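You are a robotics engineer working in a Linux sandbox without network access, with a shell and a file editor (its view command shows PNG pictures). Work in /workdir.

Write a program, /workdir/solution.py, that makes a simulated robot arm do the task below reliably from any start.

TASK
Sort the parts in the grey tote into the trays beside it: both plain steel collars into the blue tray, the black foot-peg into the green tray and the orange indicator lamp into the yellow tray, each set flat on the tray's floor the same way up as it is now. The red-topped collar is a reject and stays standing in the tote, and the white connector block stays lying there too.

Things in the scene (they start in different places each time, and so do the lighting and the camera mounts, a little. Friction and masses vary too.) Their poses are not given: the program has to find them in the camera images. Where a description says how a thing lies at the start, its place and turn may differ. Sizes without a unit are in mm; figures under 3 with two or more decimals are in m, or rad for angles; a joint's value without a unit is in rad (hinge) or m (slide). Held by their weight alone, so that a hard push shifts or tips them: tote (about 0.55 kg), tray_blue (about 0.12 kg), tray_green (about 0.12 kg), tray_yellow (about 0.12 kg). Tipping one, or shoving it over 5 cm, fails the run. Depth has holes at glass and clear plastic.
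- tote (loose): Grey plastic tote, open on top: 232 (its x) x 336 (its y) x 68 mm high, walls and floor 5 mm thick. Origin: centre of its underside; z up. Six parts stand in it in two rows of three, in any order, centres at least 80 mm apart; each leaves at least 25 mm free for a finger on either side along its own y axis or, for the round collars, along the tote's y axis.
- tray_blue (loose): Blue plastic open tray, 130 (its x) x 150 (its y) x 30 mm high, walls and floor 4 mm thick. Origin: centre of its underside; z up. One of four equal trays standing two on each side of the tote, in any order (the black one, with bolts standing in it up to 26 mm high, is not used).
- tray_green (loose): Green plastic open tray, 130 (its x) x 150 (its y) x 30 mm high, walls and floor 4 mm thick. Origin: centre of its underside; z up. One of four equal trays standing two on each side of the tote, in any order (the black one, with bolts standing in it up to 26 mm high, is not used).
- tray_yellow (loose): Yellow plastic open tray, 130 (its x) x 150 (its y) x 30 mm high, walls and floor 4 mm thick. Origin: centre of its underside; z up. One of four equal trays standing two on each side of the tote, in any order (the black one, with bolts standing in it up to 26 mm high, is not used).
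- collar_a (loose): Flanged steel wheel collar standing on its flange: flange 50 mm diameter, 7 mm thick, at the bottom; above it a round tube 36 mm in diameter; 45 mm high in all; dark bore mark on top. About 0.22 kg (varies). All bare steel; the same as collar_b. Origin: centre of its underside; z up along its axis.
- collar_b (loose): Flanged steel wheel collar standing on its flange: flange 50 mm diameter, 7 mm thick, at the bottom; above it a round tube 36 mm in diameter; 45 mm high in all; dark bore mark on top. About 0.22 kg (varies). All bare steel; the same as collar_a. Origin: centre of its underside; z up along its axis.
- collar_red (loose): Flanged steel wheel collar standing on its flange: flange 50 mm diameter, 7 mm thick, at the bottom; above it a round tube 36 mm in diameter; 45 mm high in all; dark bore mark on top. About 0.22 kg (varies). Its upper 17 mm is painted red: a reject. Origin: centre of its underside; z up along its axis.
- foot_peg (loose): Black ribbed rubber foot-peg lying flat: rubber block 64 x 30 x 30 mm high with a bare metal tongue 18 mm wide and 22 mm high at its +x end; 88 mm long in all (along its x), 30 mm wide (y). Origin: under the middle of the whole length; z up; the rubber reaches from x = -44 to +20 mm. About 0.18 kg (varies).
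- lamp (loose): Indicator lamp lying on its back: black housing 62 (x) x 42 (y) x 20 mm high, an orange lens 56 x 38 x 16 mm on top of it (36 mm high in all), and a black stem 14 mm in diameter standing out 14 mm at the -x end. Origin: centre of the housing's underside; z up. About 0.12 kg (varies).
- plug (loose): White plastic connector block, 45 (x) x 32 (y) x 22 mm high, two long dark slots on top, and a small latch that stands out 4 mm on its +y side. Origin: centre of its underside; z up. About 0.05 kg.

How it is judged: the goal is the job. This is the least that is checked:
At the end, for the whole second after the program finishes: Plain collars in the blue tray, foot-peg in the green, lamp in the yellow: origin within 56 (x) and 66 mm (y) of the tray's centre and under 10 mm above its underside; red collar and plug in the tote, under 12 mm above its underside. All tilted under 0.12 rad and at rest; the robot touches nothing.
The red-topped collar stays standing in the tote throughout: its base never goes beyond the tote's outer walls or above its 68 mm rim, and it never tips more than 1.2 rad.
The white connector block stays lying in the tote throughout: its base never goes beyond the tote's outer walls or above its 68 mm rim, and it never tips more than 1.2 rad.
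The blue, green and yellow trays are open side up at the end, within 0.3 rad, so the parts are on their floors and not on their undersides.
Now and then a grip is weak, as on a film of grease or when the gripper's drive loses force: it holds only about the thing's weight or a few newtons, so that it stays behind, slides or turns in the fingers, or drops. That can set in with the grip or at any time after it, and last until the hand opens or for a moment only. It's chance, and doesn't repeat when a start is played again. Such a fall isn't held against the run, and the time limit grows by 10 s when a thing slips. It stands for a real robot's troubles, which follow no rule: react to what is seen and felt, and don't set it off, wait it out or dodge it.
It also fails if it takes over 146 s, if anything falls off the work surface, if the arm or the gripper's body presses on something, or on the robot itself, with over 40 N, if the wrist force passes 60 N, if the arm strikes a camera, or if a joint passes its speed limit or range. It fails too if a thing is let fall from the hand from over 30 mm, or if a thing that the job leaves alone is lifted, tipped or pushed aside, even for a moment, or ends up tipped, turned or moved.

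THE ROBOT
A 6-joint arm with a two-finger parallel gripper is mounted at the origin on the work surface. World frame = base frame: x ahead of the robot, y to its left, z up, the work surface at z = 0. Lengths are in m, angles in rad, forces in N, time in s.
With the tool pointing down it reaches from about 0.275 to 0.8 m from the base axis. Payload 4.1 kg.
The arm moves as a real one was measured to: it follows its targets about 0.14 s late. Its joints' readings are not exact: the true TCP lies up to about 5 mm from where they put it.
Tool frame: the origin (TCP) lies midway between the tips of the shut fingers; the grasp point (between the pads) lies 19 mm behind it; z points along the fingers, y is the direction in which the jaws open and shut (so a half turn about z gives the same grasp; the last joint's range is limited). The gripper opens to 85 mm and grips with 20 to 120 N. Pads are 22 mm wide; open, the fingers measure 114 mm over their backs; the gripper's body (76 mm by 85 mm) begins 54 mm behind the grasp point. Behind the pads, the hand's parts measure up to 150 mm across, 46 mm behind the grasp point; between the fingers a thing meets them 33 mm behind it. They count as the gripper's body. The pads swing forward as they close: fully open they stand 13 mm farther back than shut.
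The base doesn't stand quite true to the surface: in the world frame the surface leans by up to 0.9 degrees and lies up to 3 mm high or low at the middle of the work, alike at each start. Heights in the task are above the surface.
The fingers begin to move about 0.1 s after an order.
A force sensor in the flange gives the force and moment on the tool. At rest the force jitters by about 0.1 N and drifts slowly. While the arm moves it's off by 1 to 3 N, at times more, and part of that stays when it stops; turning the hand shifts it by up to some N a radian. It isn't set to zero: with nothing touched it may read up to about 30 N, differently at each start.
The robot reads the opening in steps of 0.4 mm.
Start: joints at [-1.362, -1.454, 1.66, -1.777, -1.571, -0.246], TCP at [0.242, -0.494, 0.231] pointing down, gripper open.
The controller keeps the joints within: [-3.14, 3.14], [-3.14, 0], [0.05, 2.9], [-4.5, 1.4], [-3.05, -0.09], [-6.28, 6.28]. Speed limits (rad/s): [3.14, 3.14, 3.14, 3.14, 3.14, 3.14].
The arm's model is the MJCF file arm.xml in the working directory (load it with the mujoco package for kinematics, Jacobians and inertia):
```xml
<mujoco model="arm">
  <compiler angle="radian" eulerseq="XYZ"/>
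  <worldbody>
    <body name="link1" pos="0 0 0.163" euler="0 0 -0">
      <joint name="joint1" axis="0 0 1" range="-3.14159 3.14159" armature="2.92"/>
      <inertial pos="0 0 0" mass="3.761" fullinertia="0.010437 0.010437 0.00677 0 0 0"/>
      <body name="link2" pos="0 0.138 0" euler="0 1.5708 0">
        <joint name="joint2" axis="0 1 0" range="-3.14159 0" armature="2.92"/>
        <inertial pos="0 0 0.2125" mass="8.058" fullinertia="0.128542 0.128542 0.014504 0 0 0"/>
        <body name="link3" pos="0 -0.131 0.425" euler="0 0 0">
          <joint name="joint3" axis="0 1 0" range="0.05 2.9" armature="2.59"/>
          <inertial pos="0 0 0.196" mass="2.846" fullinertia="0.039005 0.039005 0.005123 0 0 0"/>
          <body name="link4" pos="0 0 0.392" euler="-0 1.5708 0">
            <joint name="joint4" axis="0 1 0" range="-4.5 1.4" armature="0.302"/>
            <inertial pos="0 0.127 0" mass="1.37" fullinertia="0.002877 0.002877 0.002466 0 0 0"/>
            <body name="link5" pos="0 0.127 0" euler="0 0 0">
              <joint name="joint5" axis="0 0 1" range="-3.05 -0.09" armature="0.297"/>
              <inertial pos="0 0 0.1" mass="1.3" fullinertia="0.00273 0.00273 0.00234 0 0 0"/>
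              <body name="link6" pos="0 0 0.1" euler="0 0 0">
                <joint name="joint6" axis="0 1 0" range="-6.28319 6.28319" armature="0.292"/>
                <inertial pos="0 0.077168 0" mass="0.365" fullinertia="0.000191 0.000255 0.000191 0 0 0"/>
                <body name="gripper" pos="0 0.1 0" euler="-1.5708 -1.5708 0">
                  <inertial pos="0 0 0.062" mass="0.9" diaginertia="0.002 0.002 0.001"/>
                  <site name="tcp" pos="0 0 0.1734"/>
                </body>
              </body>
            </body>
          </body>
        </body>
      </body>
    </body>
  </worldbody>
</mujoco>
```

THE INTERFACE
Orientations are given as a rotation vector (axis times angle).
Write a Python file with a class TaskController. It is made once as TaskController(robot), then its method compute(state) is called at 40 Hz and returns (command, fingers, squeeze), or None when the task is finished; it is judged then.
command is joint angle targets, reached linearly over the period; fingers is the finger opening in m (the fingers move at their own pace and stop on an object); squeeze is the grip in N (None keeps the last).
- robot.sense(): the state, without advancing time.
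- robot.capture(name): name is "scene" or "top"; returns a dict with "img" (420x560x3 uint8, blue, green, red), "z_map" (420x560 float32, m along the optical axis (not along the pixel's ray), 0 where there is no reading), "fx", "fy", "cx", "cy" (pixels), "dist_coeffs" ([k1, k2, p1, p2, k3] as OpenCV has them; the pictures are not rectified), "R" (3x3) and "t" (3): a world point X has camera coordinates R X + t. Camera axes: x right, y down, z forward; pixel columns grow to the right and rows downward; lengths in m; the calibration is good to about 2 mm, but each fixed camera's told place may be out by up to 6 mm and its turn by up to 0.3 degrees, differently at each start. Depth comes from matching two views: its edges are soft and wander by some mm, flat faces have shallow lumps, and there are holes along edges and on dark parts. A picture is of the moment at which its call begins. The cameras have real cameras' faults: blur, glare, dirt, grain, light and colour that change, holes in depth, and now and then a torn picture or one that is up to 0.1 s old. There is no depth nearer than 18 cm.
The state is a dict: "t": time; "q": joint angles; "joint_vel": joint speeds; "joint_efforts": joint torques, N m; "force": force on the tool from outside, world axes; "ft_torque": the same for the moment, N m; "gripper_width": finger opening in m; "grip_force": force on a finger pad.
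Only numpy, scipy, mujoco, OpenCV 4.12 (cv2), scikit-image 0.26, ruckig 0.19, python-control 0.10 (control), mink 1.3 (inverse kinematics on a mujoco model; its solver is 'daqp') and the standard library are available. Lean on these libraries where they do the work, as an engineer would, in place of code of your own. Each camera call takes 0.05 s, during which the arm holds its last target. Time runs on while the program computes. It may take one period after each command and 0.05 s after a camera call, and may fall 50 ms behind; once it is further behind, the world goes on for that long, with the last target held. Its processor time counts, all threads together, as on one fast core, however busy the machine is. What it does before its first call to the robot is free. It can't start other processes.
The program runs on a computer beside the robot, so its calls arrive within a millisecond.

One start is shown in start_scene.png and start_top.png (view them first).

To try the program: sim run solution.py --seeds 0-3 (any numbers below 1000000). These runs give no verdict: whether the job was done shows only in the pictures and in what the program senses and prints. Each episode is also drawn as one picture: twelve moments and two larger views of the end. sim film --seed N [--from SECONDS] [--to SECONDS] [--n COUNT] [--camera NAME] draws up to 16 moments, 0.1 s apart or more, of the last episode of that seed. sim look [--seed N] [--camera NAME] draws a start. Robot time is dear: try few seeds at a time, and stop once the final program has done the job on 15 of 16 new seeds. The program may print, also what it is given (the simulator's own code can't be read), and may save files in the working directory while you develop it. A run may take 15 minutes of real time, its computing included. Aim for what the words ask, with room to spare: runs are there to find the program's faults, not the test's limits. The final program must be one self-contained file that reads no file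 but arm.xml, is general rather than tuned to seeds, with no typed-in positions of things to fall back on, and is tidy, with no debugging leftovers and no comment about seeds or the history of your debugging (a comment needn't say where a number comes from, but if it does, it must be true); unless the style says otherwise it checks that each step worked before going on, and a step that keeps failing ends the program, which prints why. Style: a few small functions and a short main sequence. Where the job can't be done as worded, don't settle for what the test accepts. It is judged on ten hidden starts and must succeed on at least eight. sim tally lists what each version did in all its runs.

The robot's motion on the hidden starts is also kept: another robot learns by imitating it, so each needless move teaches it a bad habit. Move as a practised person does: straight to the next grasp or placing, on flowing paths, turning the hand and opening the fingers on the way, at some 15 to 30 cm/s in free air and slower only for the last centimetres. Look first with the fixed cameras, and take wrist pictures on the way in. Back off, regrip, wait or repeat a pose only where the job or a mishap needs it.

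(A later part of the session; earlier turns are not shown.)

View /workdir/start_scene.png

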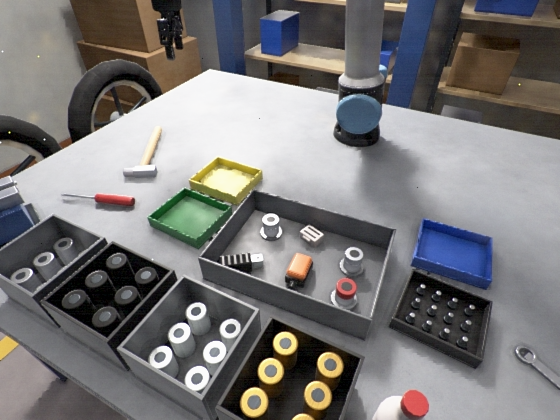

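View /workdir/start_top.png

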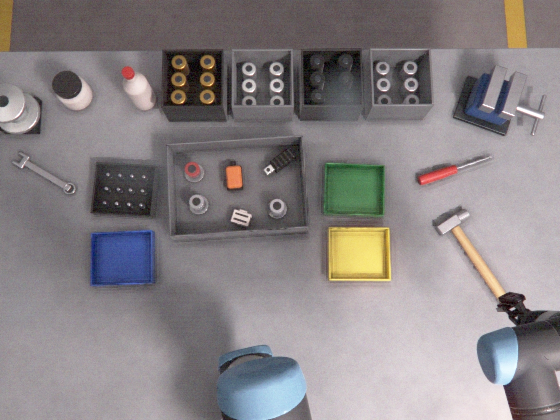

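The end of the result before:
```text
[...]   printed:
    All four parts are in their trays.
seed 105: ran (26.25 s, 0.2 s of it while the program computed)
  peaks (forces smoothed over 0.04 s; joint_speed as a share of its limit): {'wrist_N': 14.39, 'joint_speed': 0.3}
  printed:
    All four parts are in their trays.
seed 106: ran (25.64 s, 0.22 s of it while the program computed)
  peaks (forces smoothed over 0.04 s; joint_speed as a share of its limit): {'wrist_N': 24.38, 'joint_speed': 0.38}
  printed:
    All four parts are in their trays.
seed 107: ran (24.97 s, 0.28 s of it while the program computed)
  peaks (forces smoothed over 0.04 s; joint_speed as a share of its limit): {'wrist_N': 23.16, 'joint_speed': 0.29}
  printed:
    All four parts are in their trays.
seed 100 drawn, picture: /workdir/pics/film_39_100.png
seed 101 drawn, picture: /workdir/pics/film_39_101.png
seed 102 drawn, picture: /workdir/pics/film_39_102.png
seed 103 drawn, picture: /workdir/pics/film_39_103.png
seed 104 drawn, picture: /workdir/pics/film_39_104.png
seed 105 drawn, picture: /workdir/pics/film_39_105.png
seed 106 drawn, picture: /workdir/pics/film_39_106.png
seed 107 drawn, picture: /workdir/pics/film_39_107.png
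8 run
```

```bash
cd /workdir; sim tally | tail -5; ls pics | grep -c '_1[01][0-9].png'; ls pics/film_*_115.png 2>/dev/null || sim run solution.py --seeds 108-115 | grep -v drawn
cat > v5.py <<'E'
import cv2,glob,numpy as np
for out,seeds in(('a',range(100,108)),('b',range(108,116))):
    ims=[]
    for s in seeds:
        f=cv2.imread(glob.glob(f'pics/film_*_{s}.png')[-1])
        start=cv2.resize(f[:225,:300],None,fx=2,fy=2,interpolation=cv2.INTER_CUBIC);end=f[675:,600:];top=f[675:,:600]
        r=lambda a:cv2.resize(a[170:350,170:450],(330,212),interpolation=cv2.INTER_CUBIC)
        im=np.hstack([cv2.resize(top[110:345,80:480],(722,424),interpolation=cv2.INTER_CUBIC),np.vstack([r(start),r(end)])]);cv2.putText(im,str(s),(5,415),0,.8,(0,0,255),2);ims.append(im)
    cv2.imwrite(f'pics/{out}.png',np.vstack([np.hstack(ims[i:i+2]) for i in range(0,8,2)]))
E
python3 v5.py
```

View /workdir/pics/a.png

View /workdir/pics/b.png

```text
version 5, droptest.py: 3 runs, on seeds 3-5; peak wrist force 32 N, highest fall 85 mm, largest shift of a thing to be left alone 0 mm
version 6, dev.py: 10 runs, on seeds 6-15; peak wrist force 29 N, highest fall 1 mm, largest shift of a thing to be left alone 0 mm
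version 7, droptest.py: 2 runs, on seeds 0,13; peak wrist force 30 N, highest fall 13 mm, largest shift of a thing to be left alone 0 mm
version 8, dev.py: 1 runs, on seeds 9; peak wrist force 17 N, highest fall 1 mm, largest shift of a thing to be left alone 0 mm
version 9, solution.py as it stands: 8 runs, on seeds 100-107; peak wrist force 26 N, highest fall 1 mm, largest shift of a thing to be left alone 0 mm
8
seed 108: ran (24.07 s, 0.22 s of it while the program computed)
  peaks (forces smoothed over 0.04 s; joint_speed as a share of its limit): {'wrist_N': 17.79, 'joint_speed': 0.23}
  printed:
    All four parts are in their trays.
seed 109: ran (23.72 s, 0.25 s of it while the program computed)
  peaks (forces smoothed over 0.04 s; joint_speed as a share of its limit): {'wrist_N': 17.52, 'joint_speed': 0.39}
  printed:
    All four parts are in their trays.
seed 110: ran (25.98 s, 0.28 s of it while the program computed)
  peaks (forces smoothed over 0.04 s; joint_speed as a share of its limit): {'wrist_N': 23.42, 'joint_speed': 0.43}
  printed:
    All four parts are in their trays.
seed 111: ran (24.99 s, 0.22 s of it while the program computed)
  peaks (forces smoothed over 0.04 s; joint_speed as a share of its limit): {'wrist_N': 16.4, 'joint_speed': 0.5}
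  printed:
    All four parts are in their trays.
seed 112: ran (25.03 s, 0.23 s of it while the program computed)
  peaks (forces smoothed over 0.04 s; joint_speed as a share of its limit): {'wrist_N': 20.89, 'joint_speed': 0.53}
  printed:
    All four parts are in their trays.
seed 113: ran (25.92 s, 0.22 s of it while the program computed)
  peaks (forces smoothed over 0.04 s; joint_speed as a share of its limit): {'wrist_N': 25.98, 'joint_speed': 0.22}
  printed:
    All four parts are in their trays.
seed 114: ran (24.77 s, 0.22 s of it while the program computed)
  peaks (forces smoothed over 0.04 s; joint_speed as a share of its limit): {'wrist_N': 19.52, 'joint_speed': 0.4}
  printed:
    All four parts are in their trays.
seed 115: ran (27.86 s, 0.23 s of it while the program computed)
  peaks (forces smoothed over 0.04 s; joint_speed as a share of its limit): {'wrist_N': 18.06, 'joint_speed': 0.35}
  printed:
    The collar slipped out of the fingers.
    All four parts are in their trays.
8 run
```

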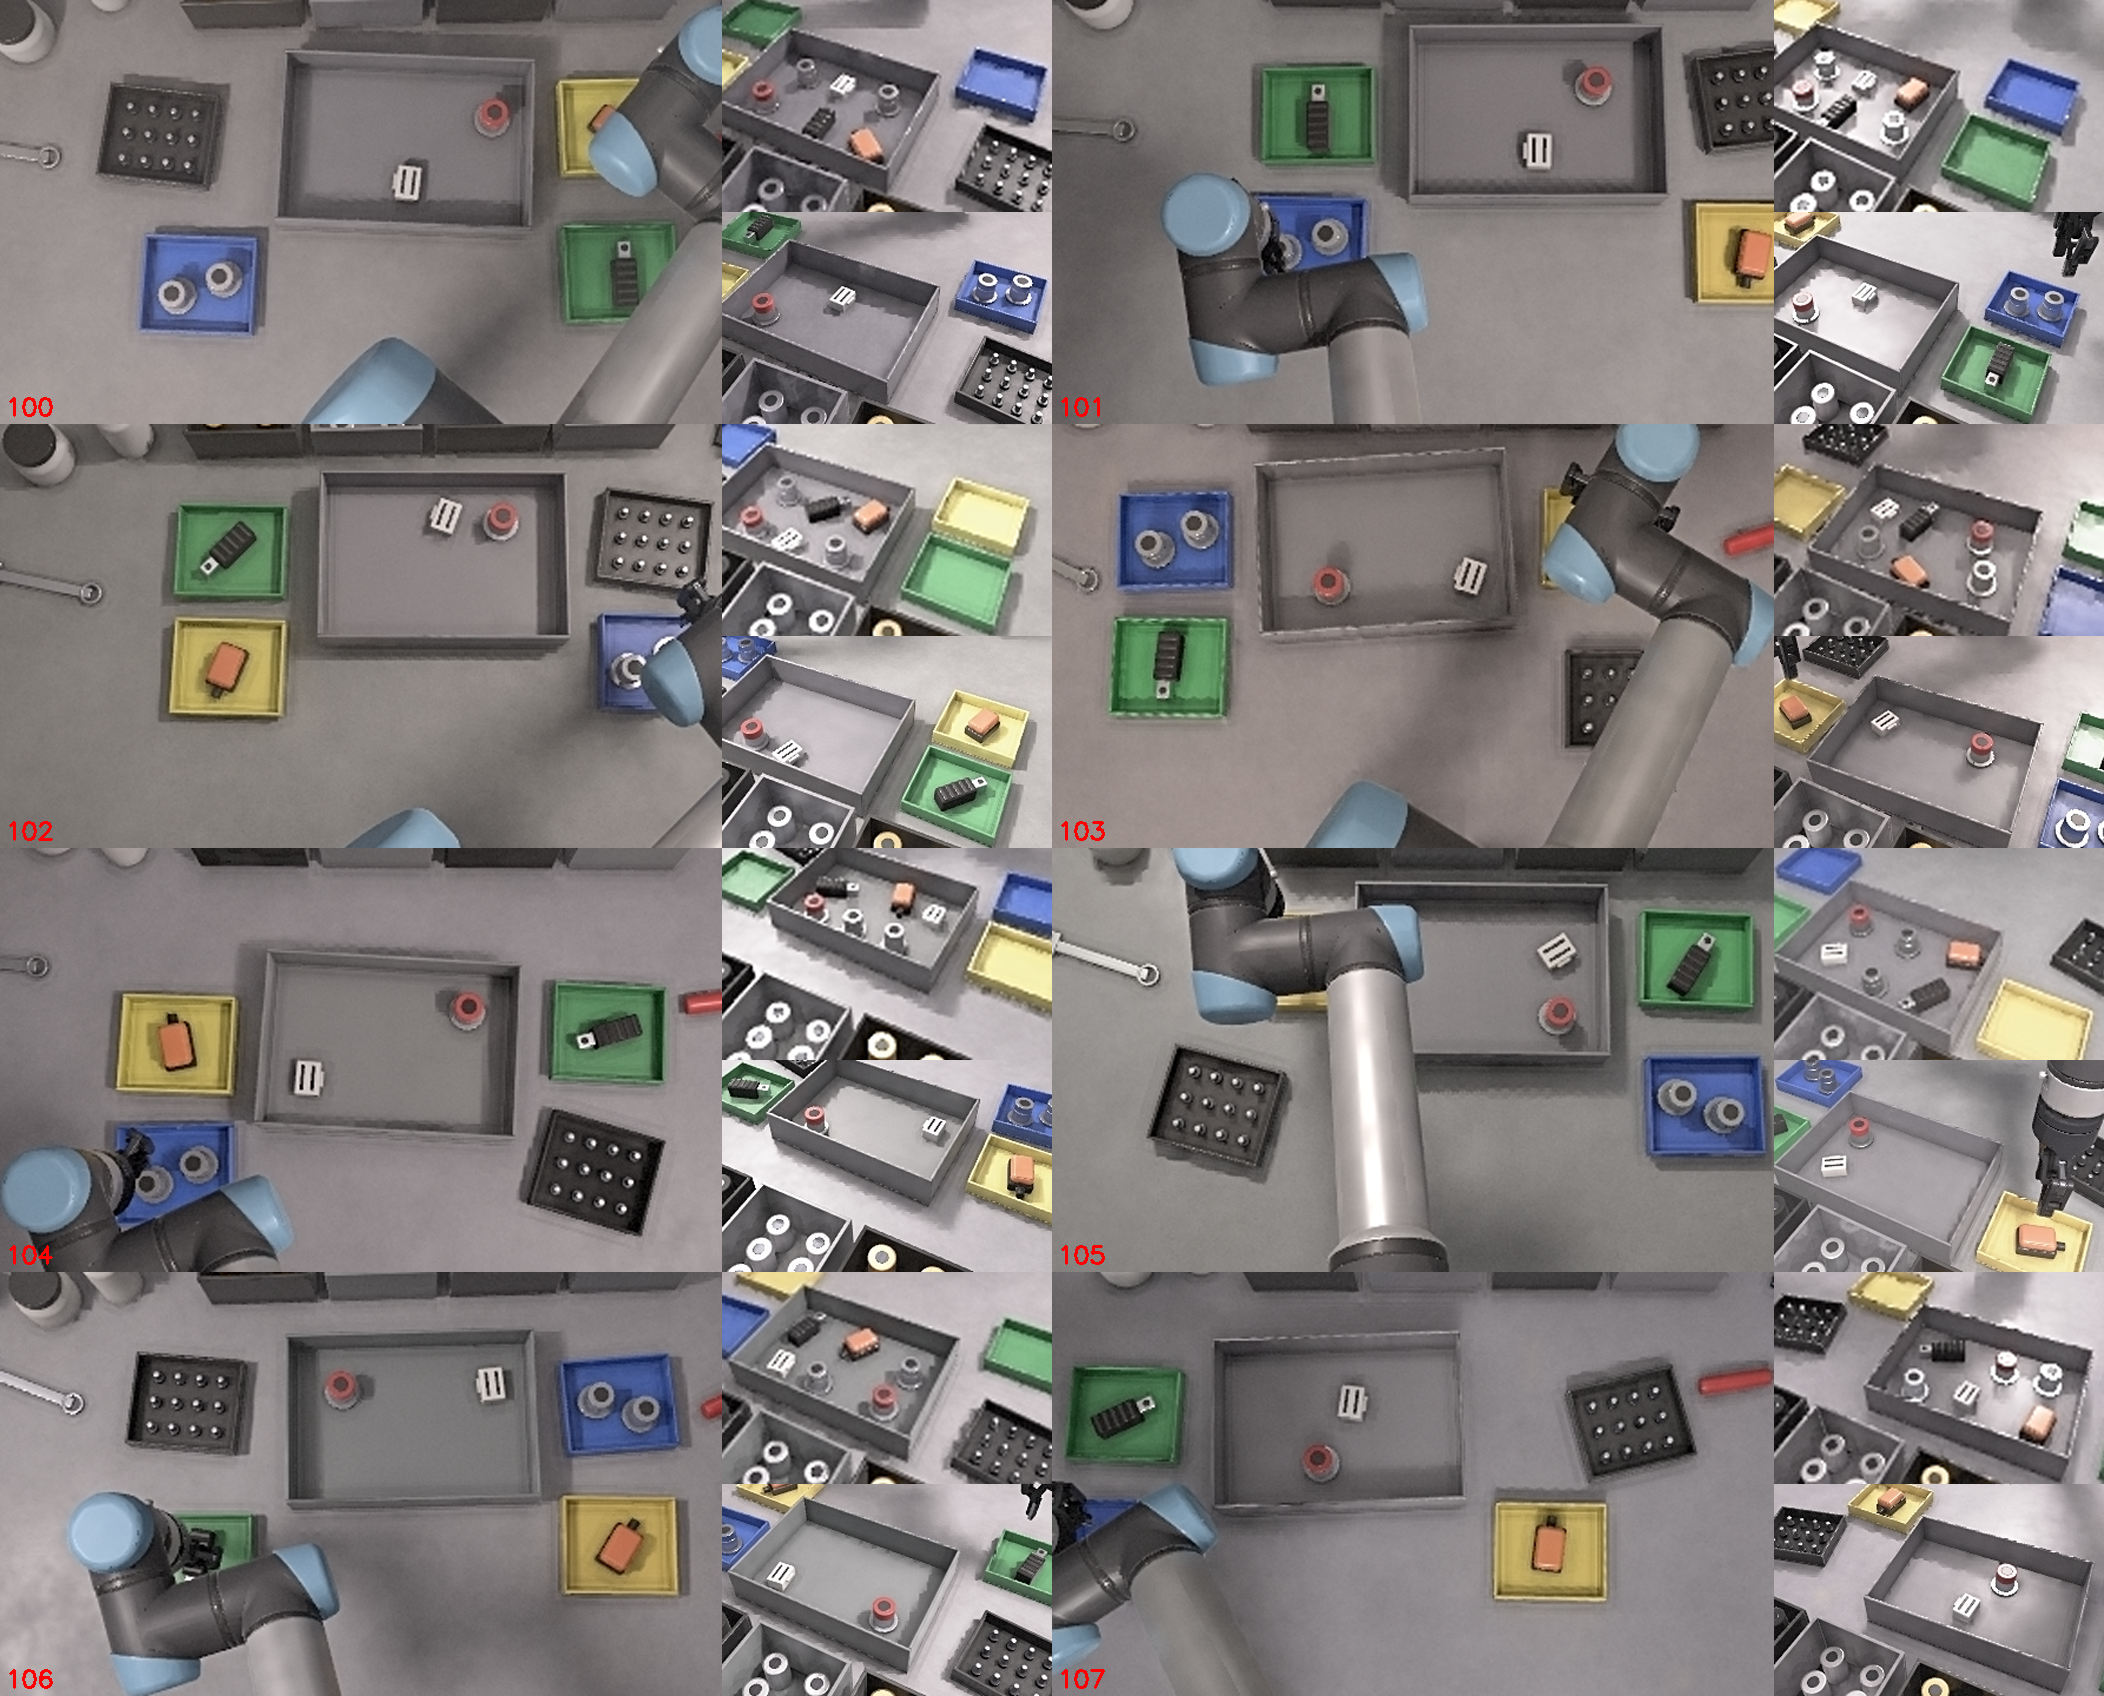

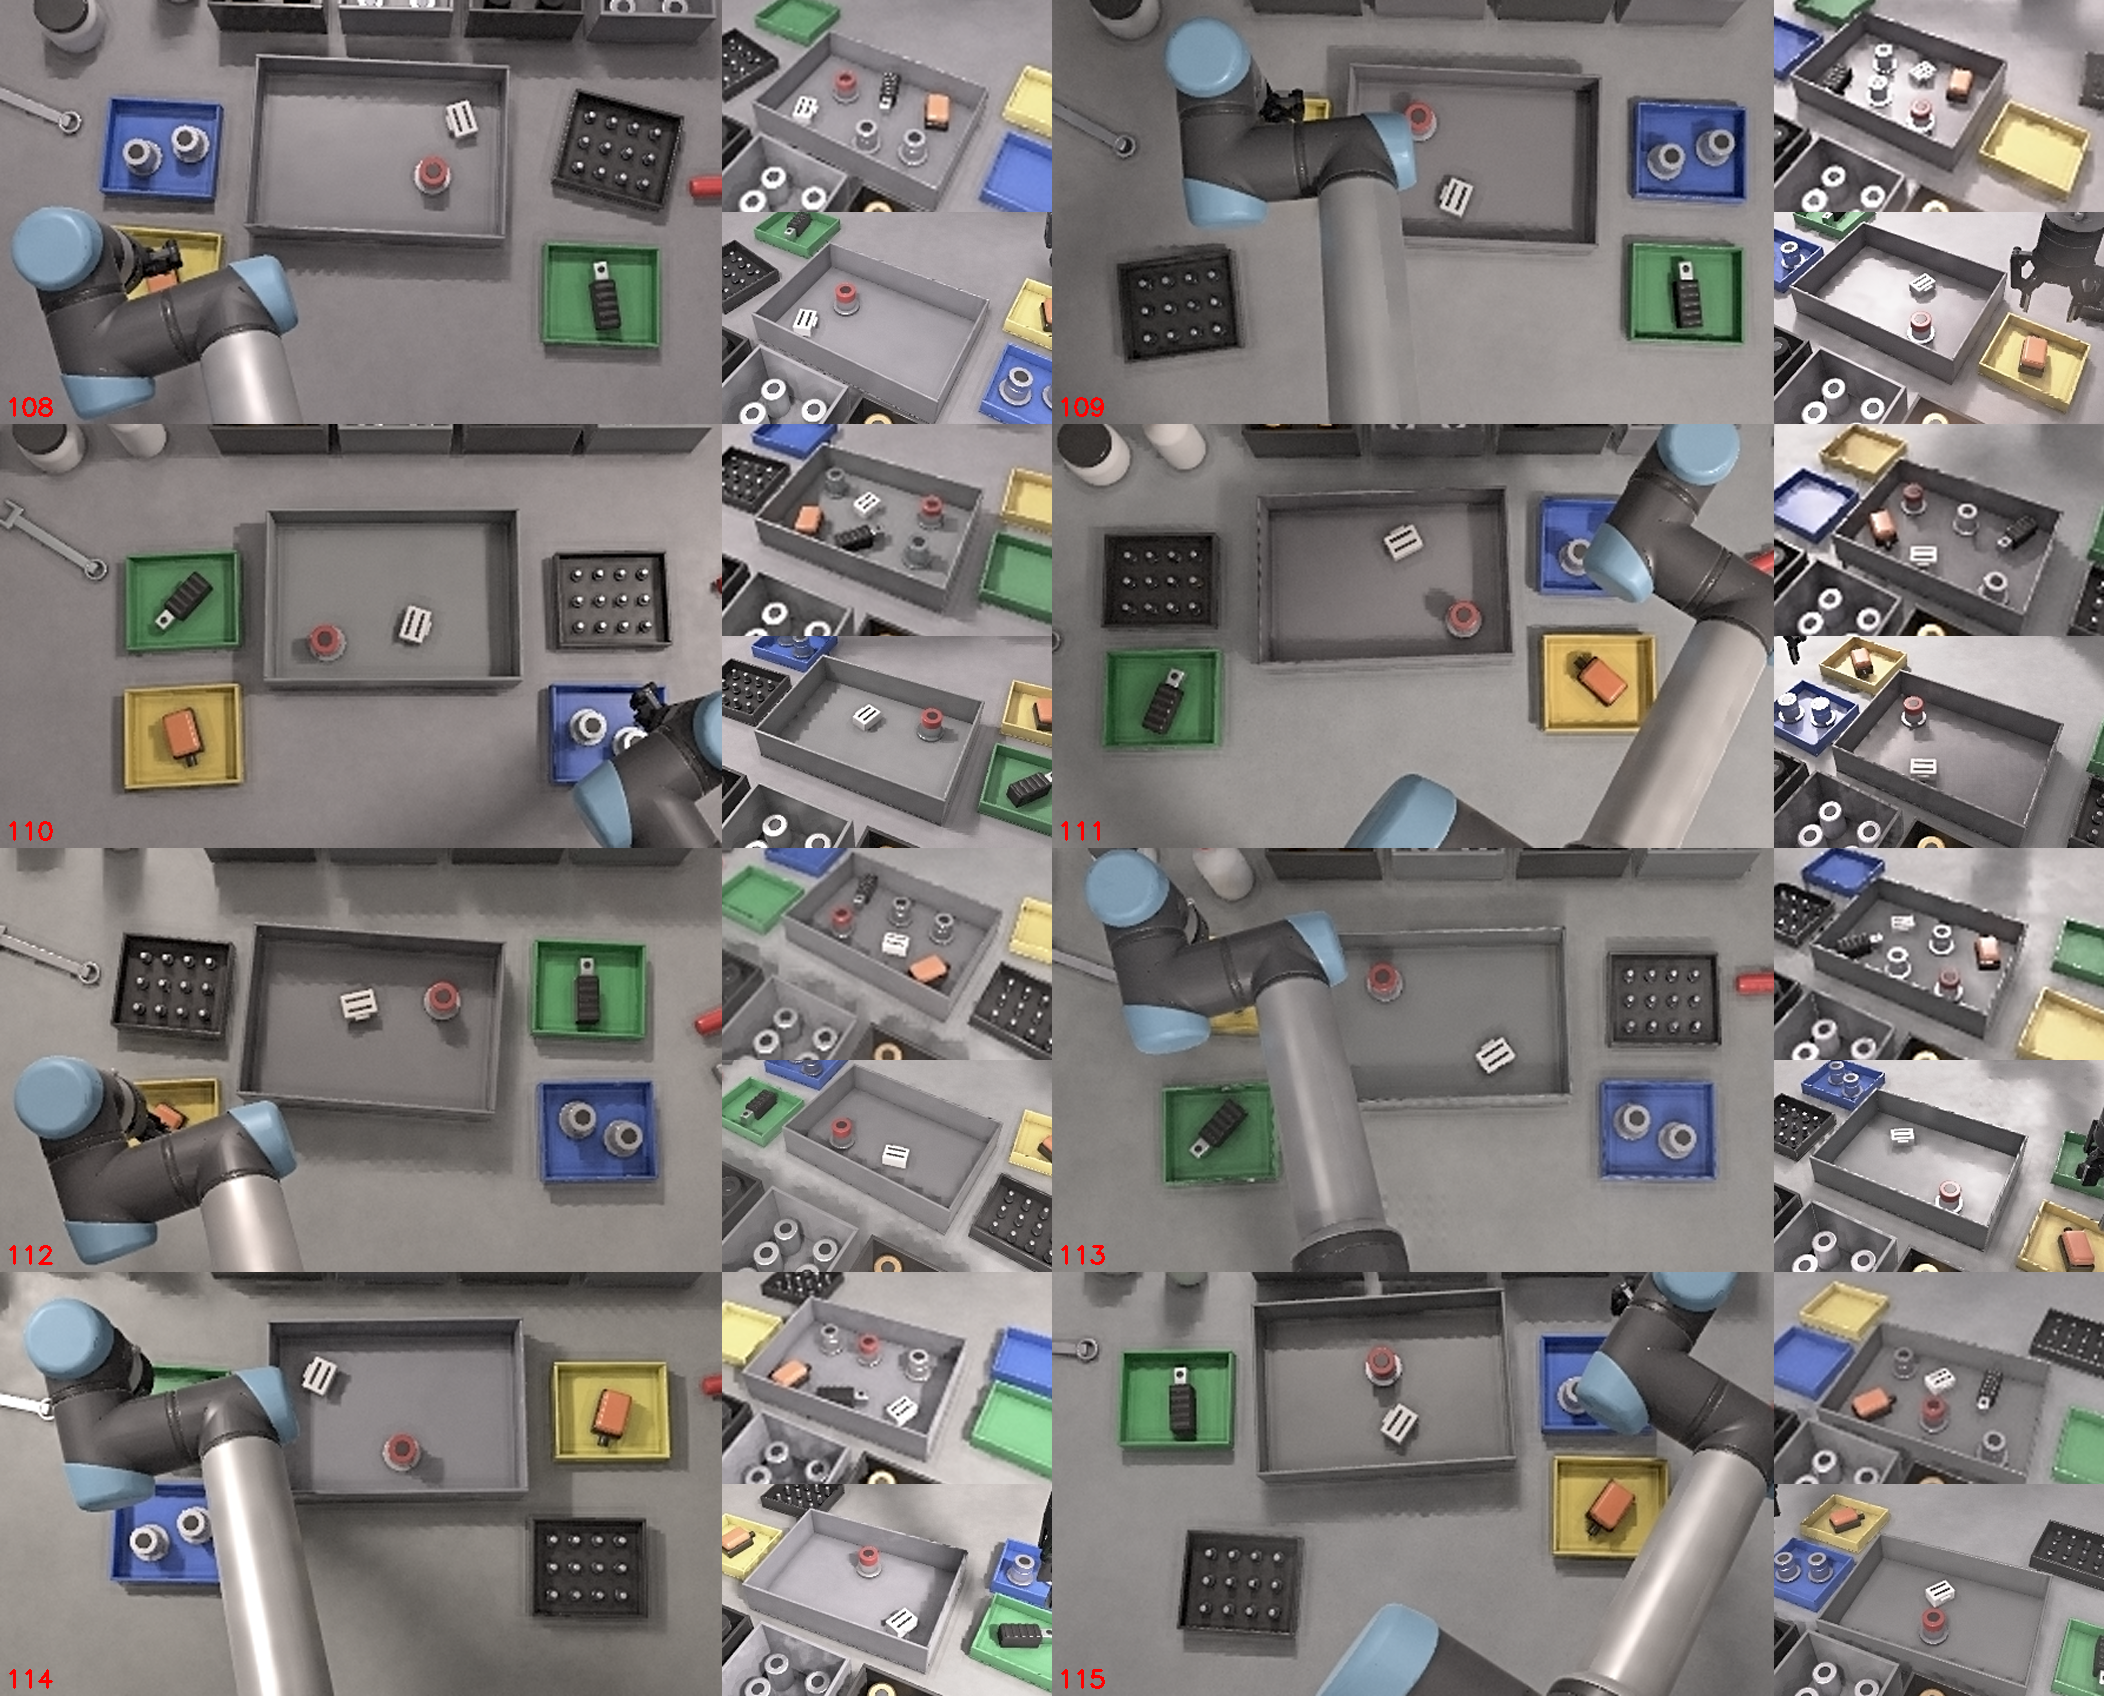

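```bash
cd /workdir; python3 - <<'E'
import cv2,glob,numpy as np
I=[cv2.resize(cv2.imread(glob.glob(f'pics/film_*_{s}.png')[-1])[790:1060,720:],None,fx=2,fy=2,interpolation=cv2.INTER_CUBIC) for s in(100,102,107,108,110,112)]
cv2.imwrite('pics/a.png',np.vstack([np.hstack(I[i:i+2]) for i in(0,2,4)]))
E
sim tally; mkdir -p scratch; for f in *.py; do [ $f = solution.py ] || mv $f scratch/; done; mv data scratch/; ls; wc -l solution.py; grep -ci 'debug\|seed' solution.py
```

View /workdir/pics/a.png

```text
version 1, grab.py: 8 runs, on seeds 0-7; peak wrist force 0 N, highest fall 0 mm, largest shift of a thing to be left alone 0 mm
version 2, probe.py: 1 runs, on seeds 7; peak wrist force 12 N, highest fall 0 mm, largest shift of a thing to be left alone 0 mm
version 3, dev.py: 3 runs, on seeds 0-2; peak wrist force 37 N, highest fall 0 mm, largest shift of a thing to be left alone 0 mm
version 4, dev.py: 3 runs, on seeds 0-2; peak wrist force 25 N, highest fall 0 mm, largest shift of a thing to be left alone 0 mm
version 5, droptest.py: 3 runs, on seeds 3-5; peak wrist force 32 N, highest fall 85 mm, largest shift of a thing to be left alone 0 mm
version 6, dev.py: 10 runs, on seeds 6-15; peak wrist force 29 N, highest fall 1 mm, largest shift of a thing to be left alone 0 mm
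version 7, droptest.py: 2 runs, on seeds 0,13; peak wrist force 30 N, highest fall 13 mm, largest shift of a thing to be left alone 0 mm
version 8, dev.py: 1 runs, on seeds 9; peak wrist force 17 N, highest fall 1 mm, largest shift of a thing to be left alone 0 mm
version 9, solution.py as it stands: 16 runs, on seeds 100-115; peak wrist force 26 N, highest fall 1 mm, largest shift of a thing to be left alone 0 mm
arm.xml
pics
scratch
solution.py
start_scene.png
start_top.png
637 solution.py
0
```

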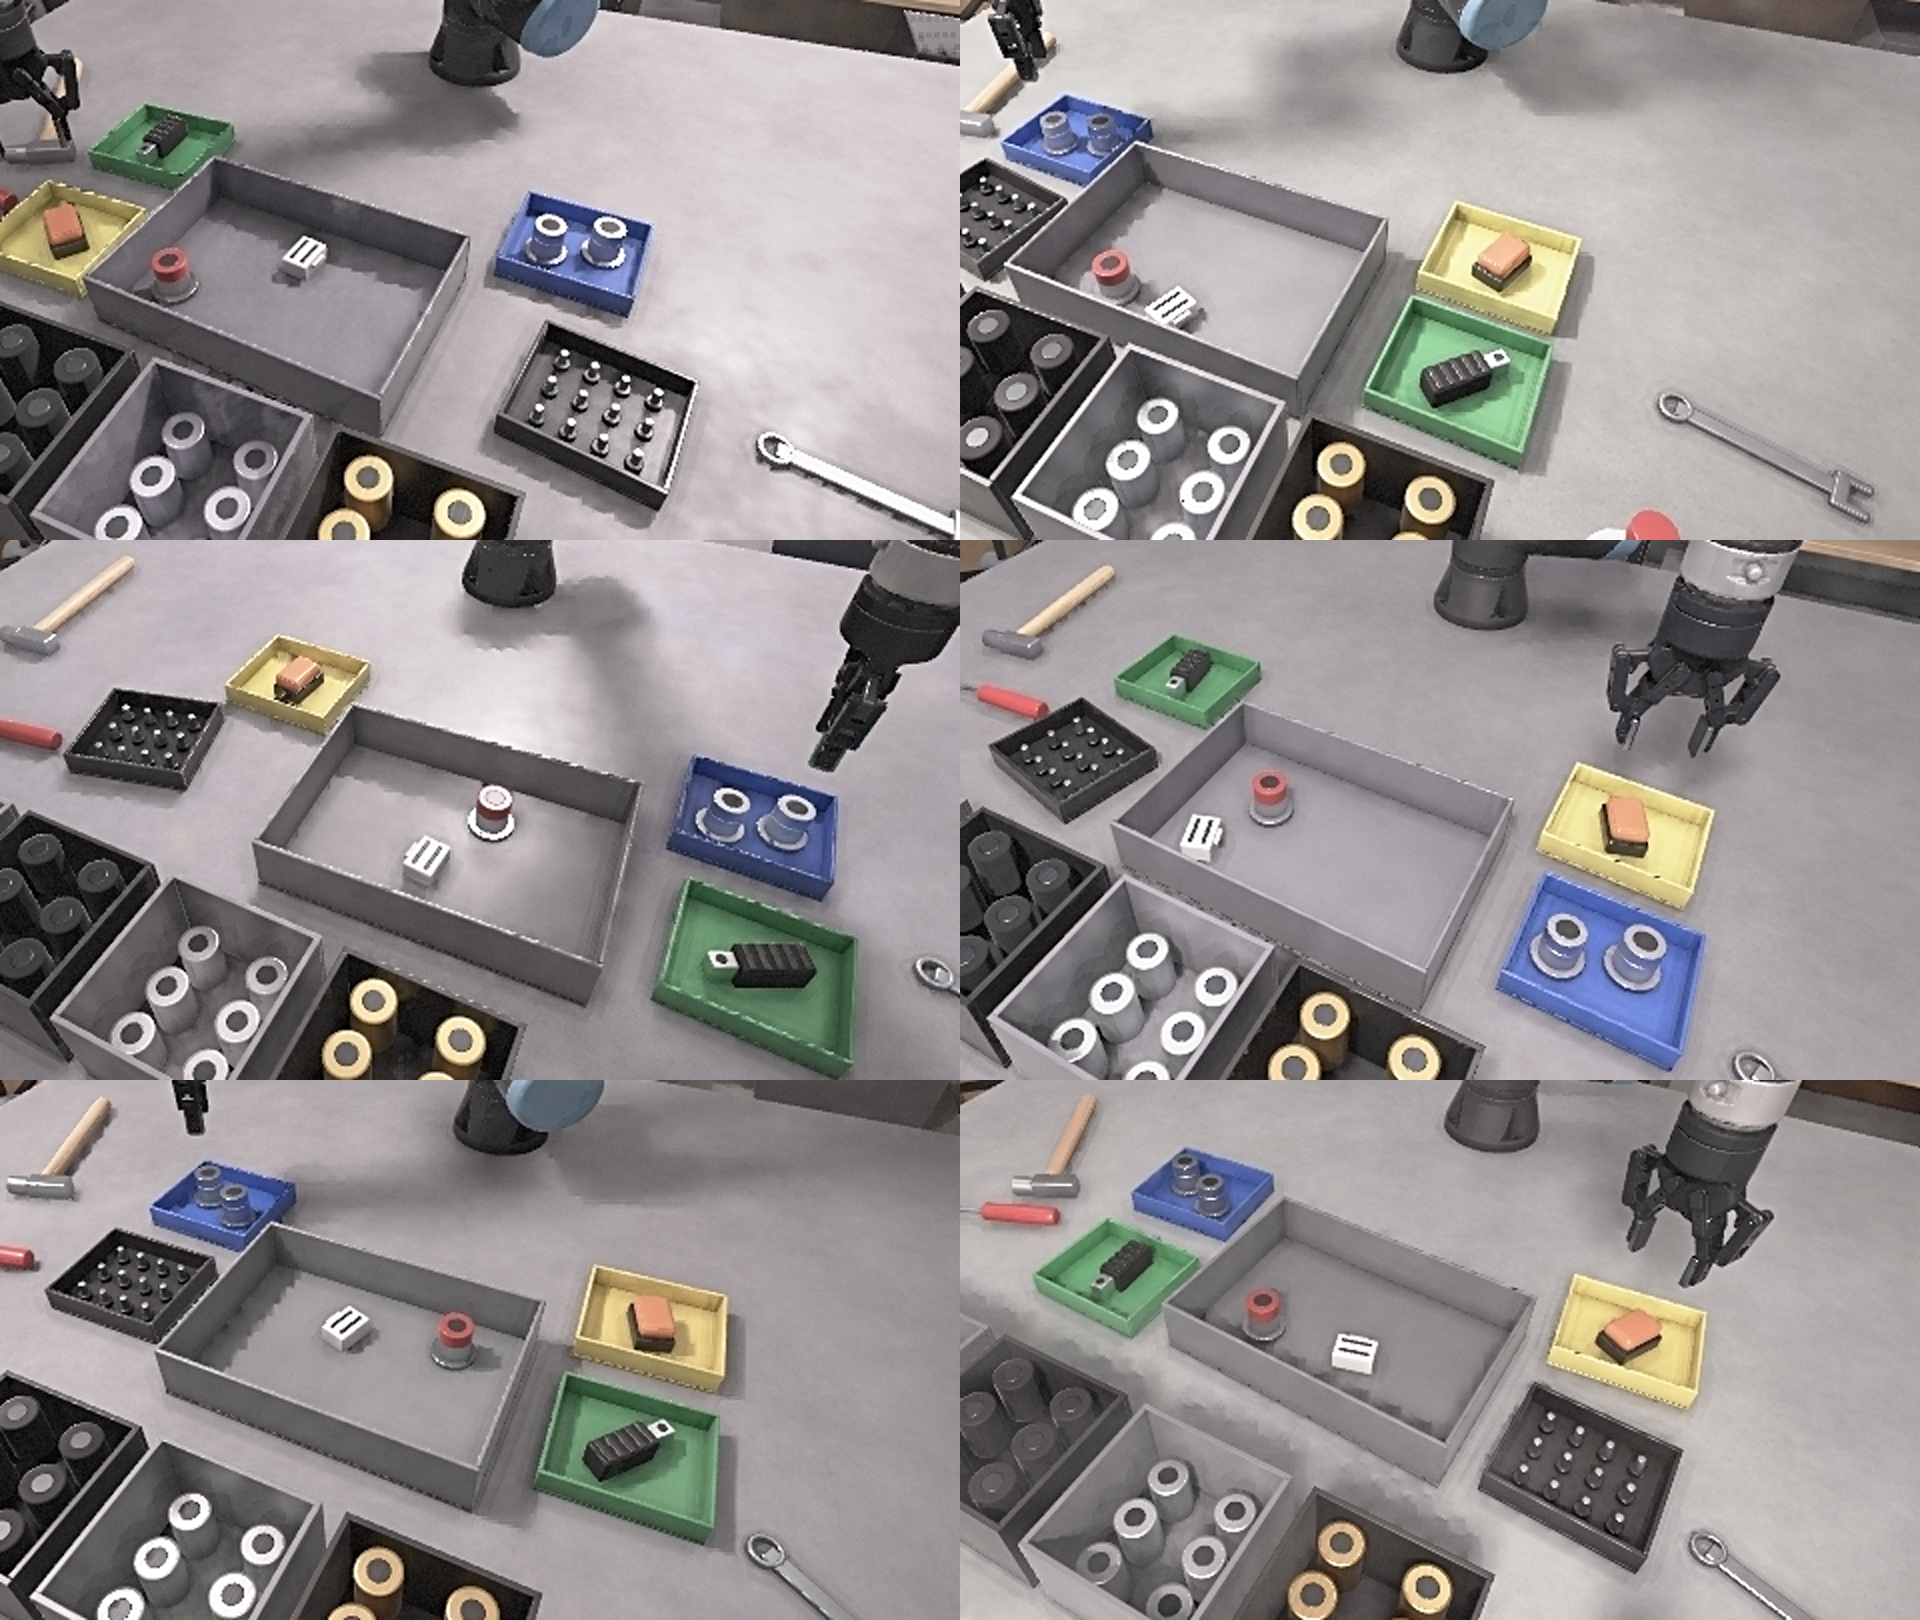

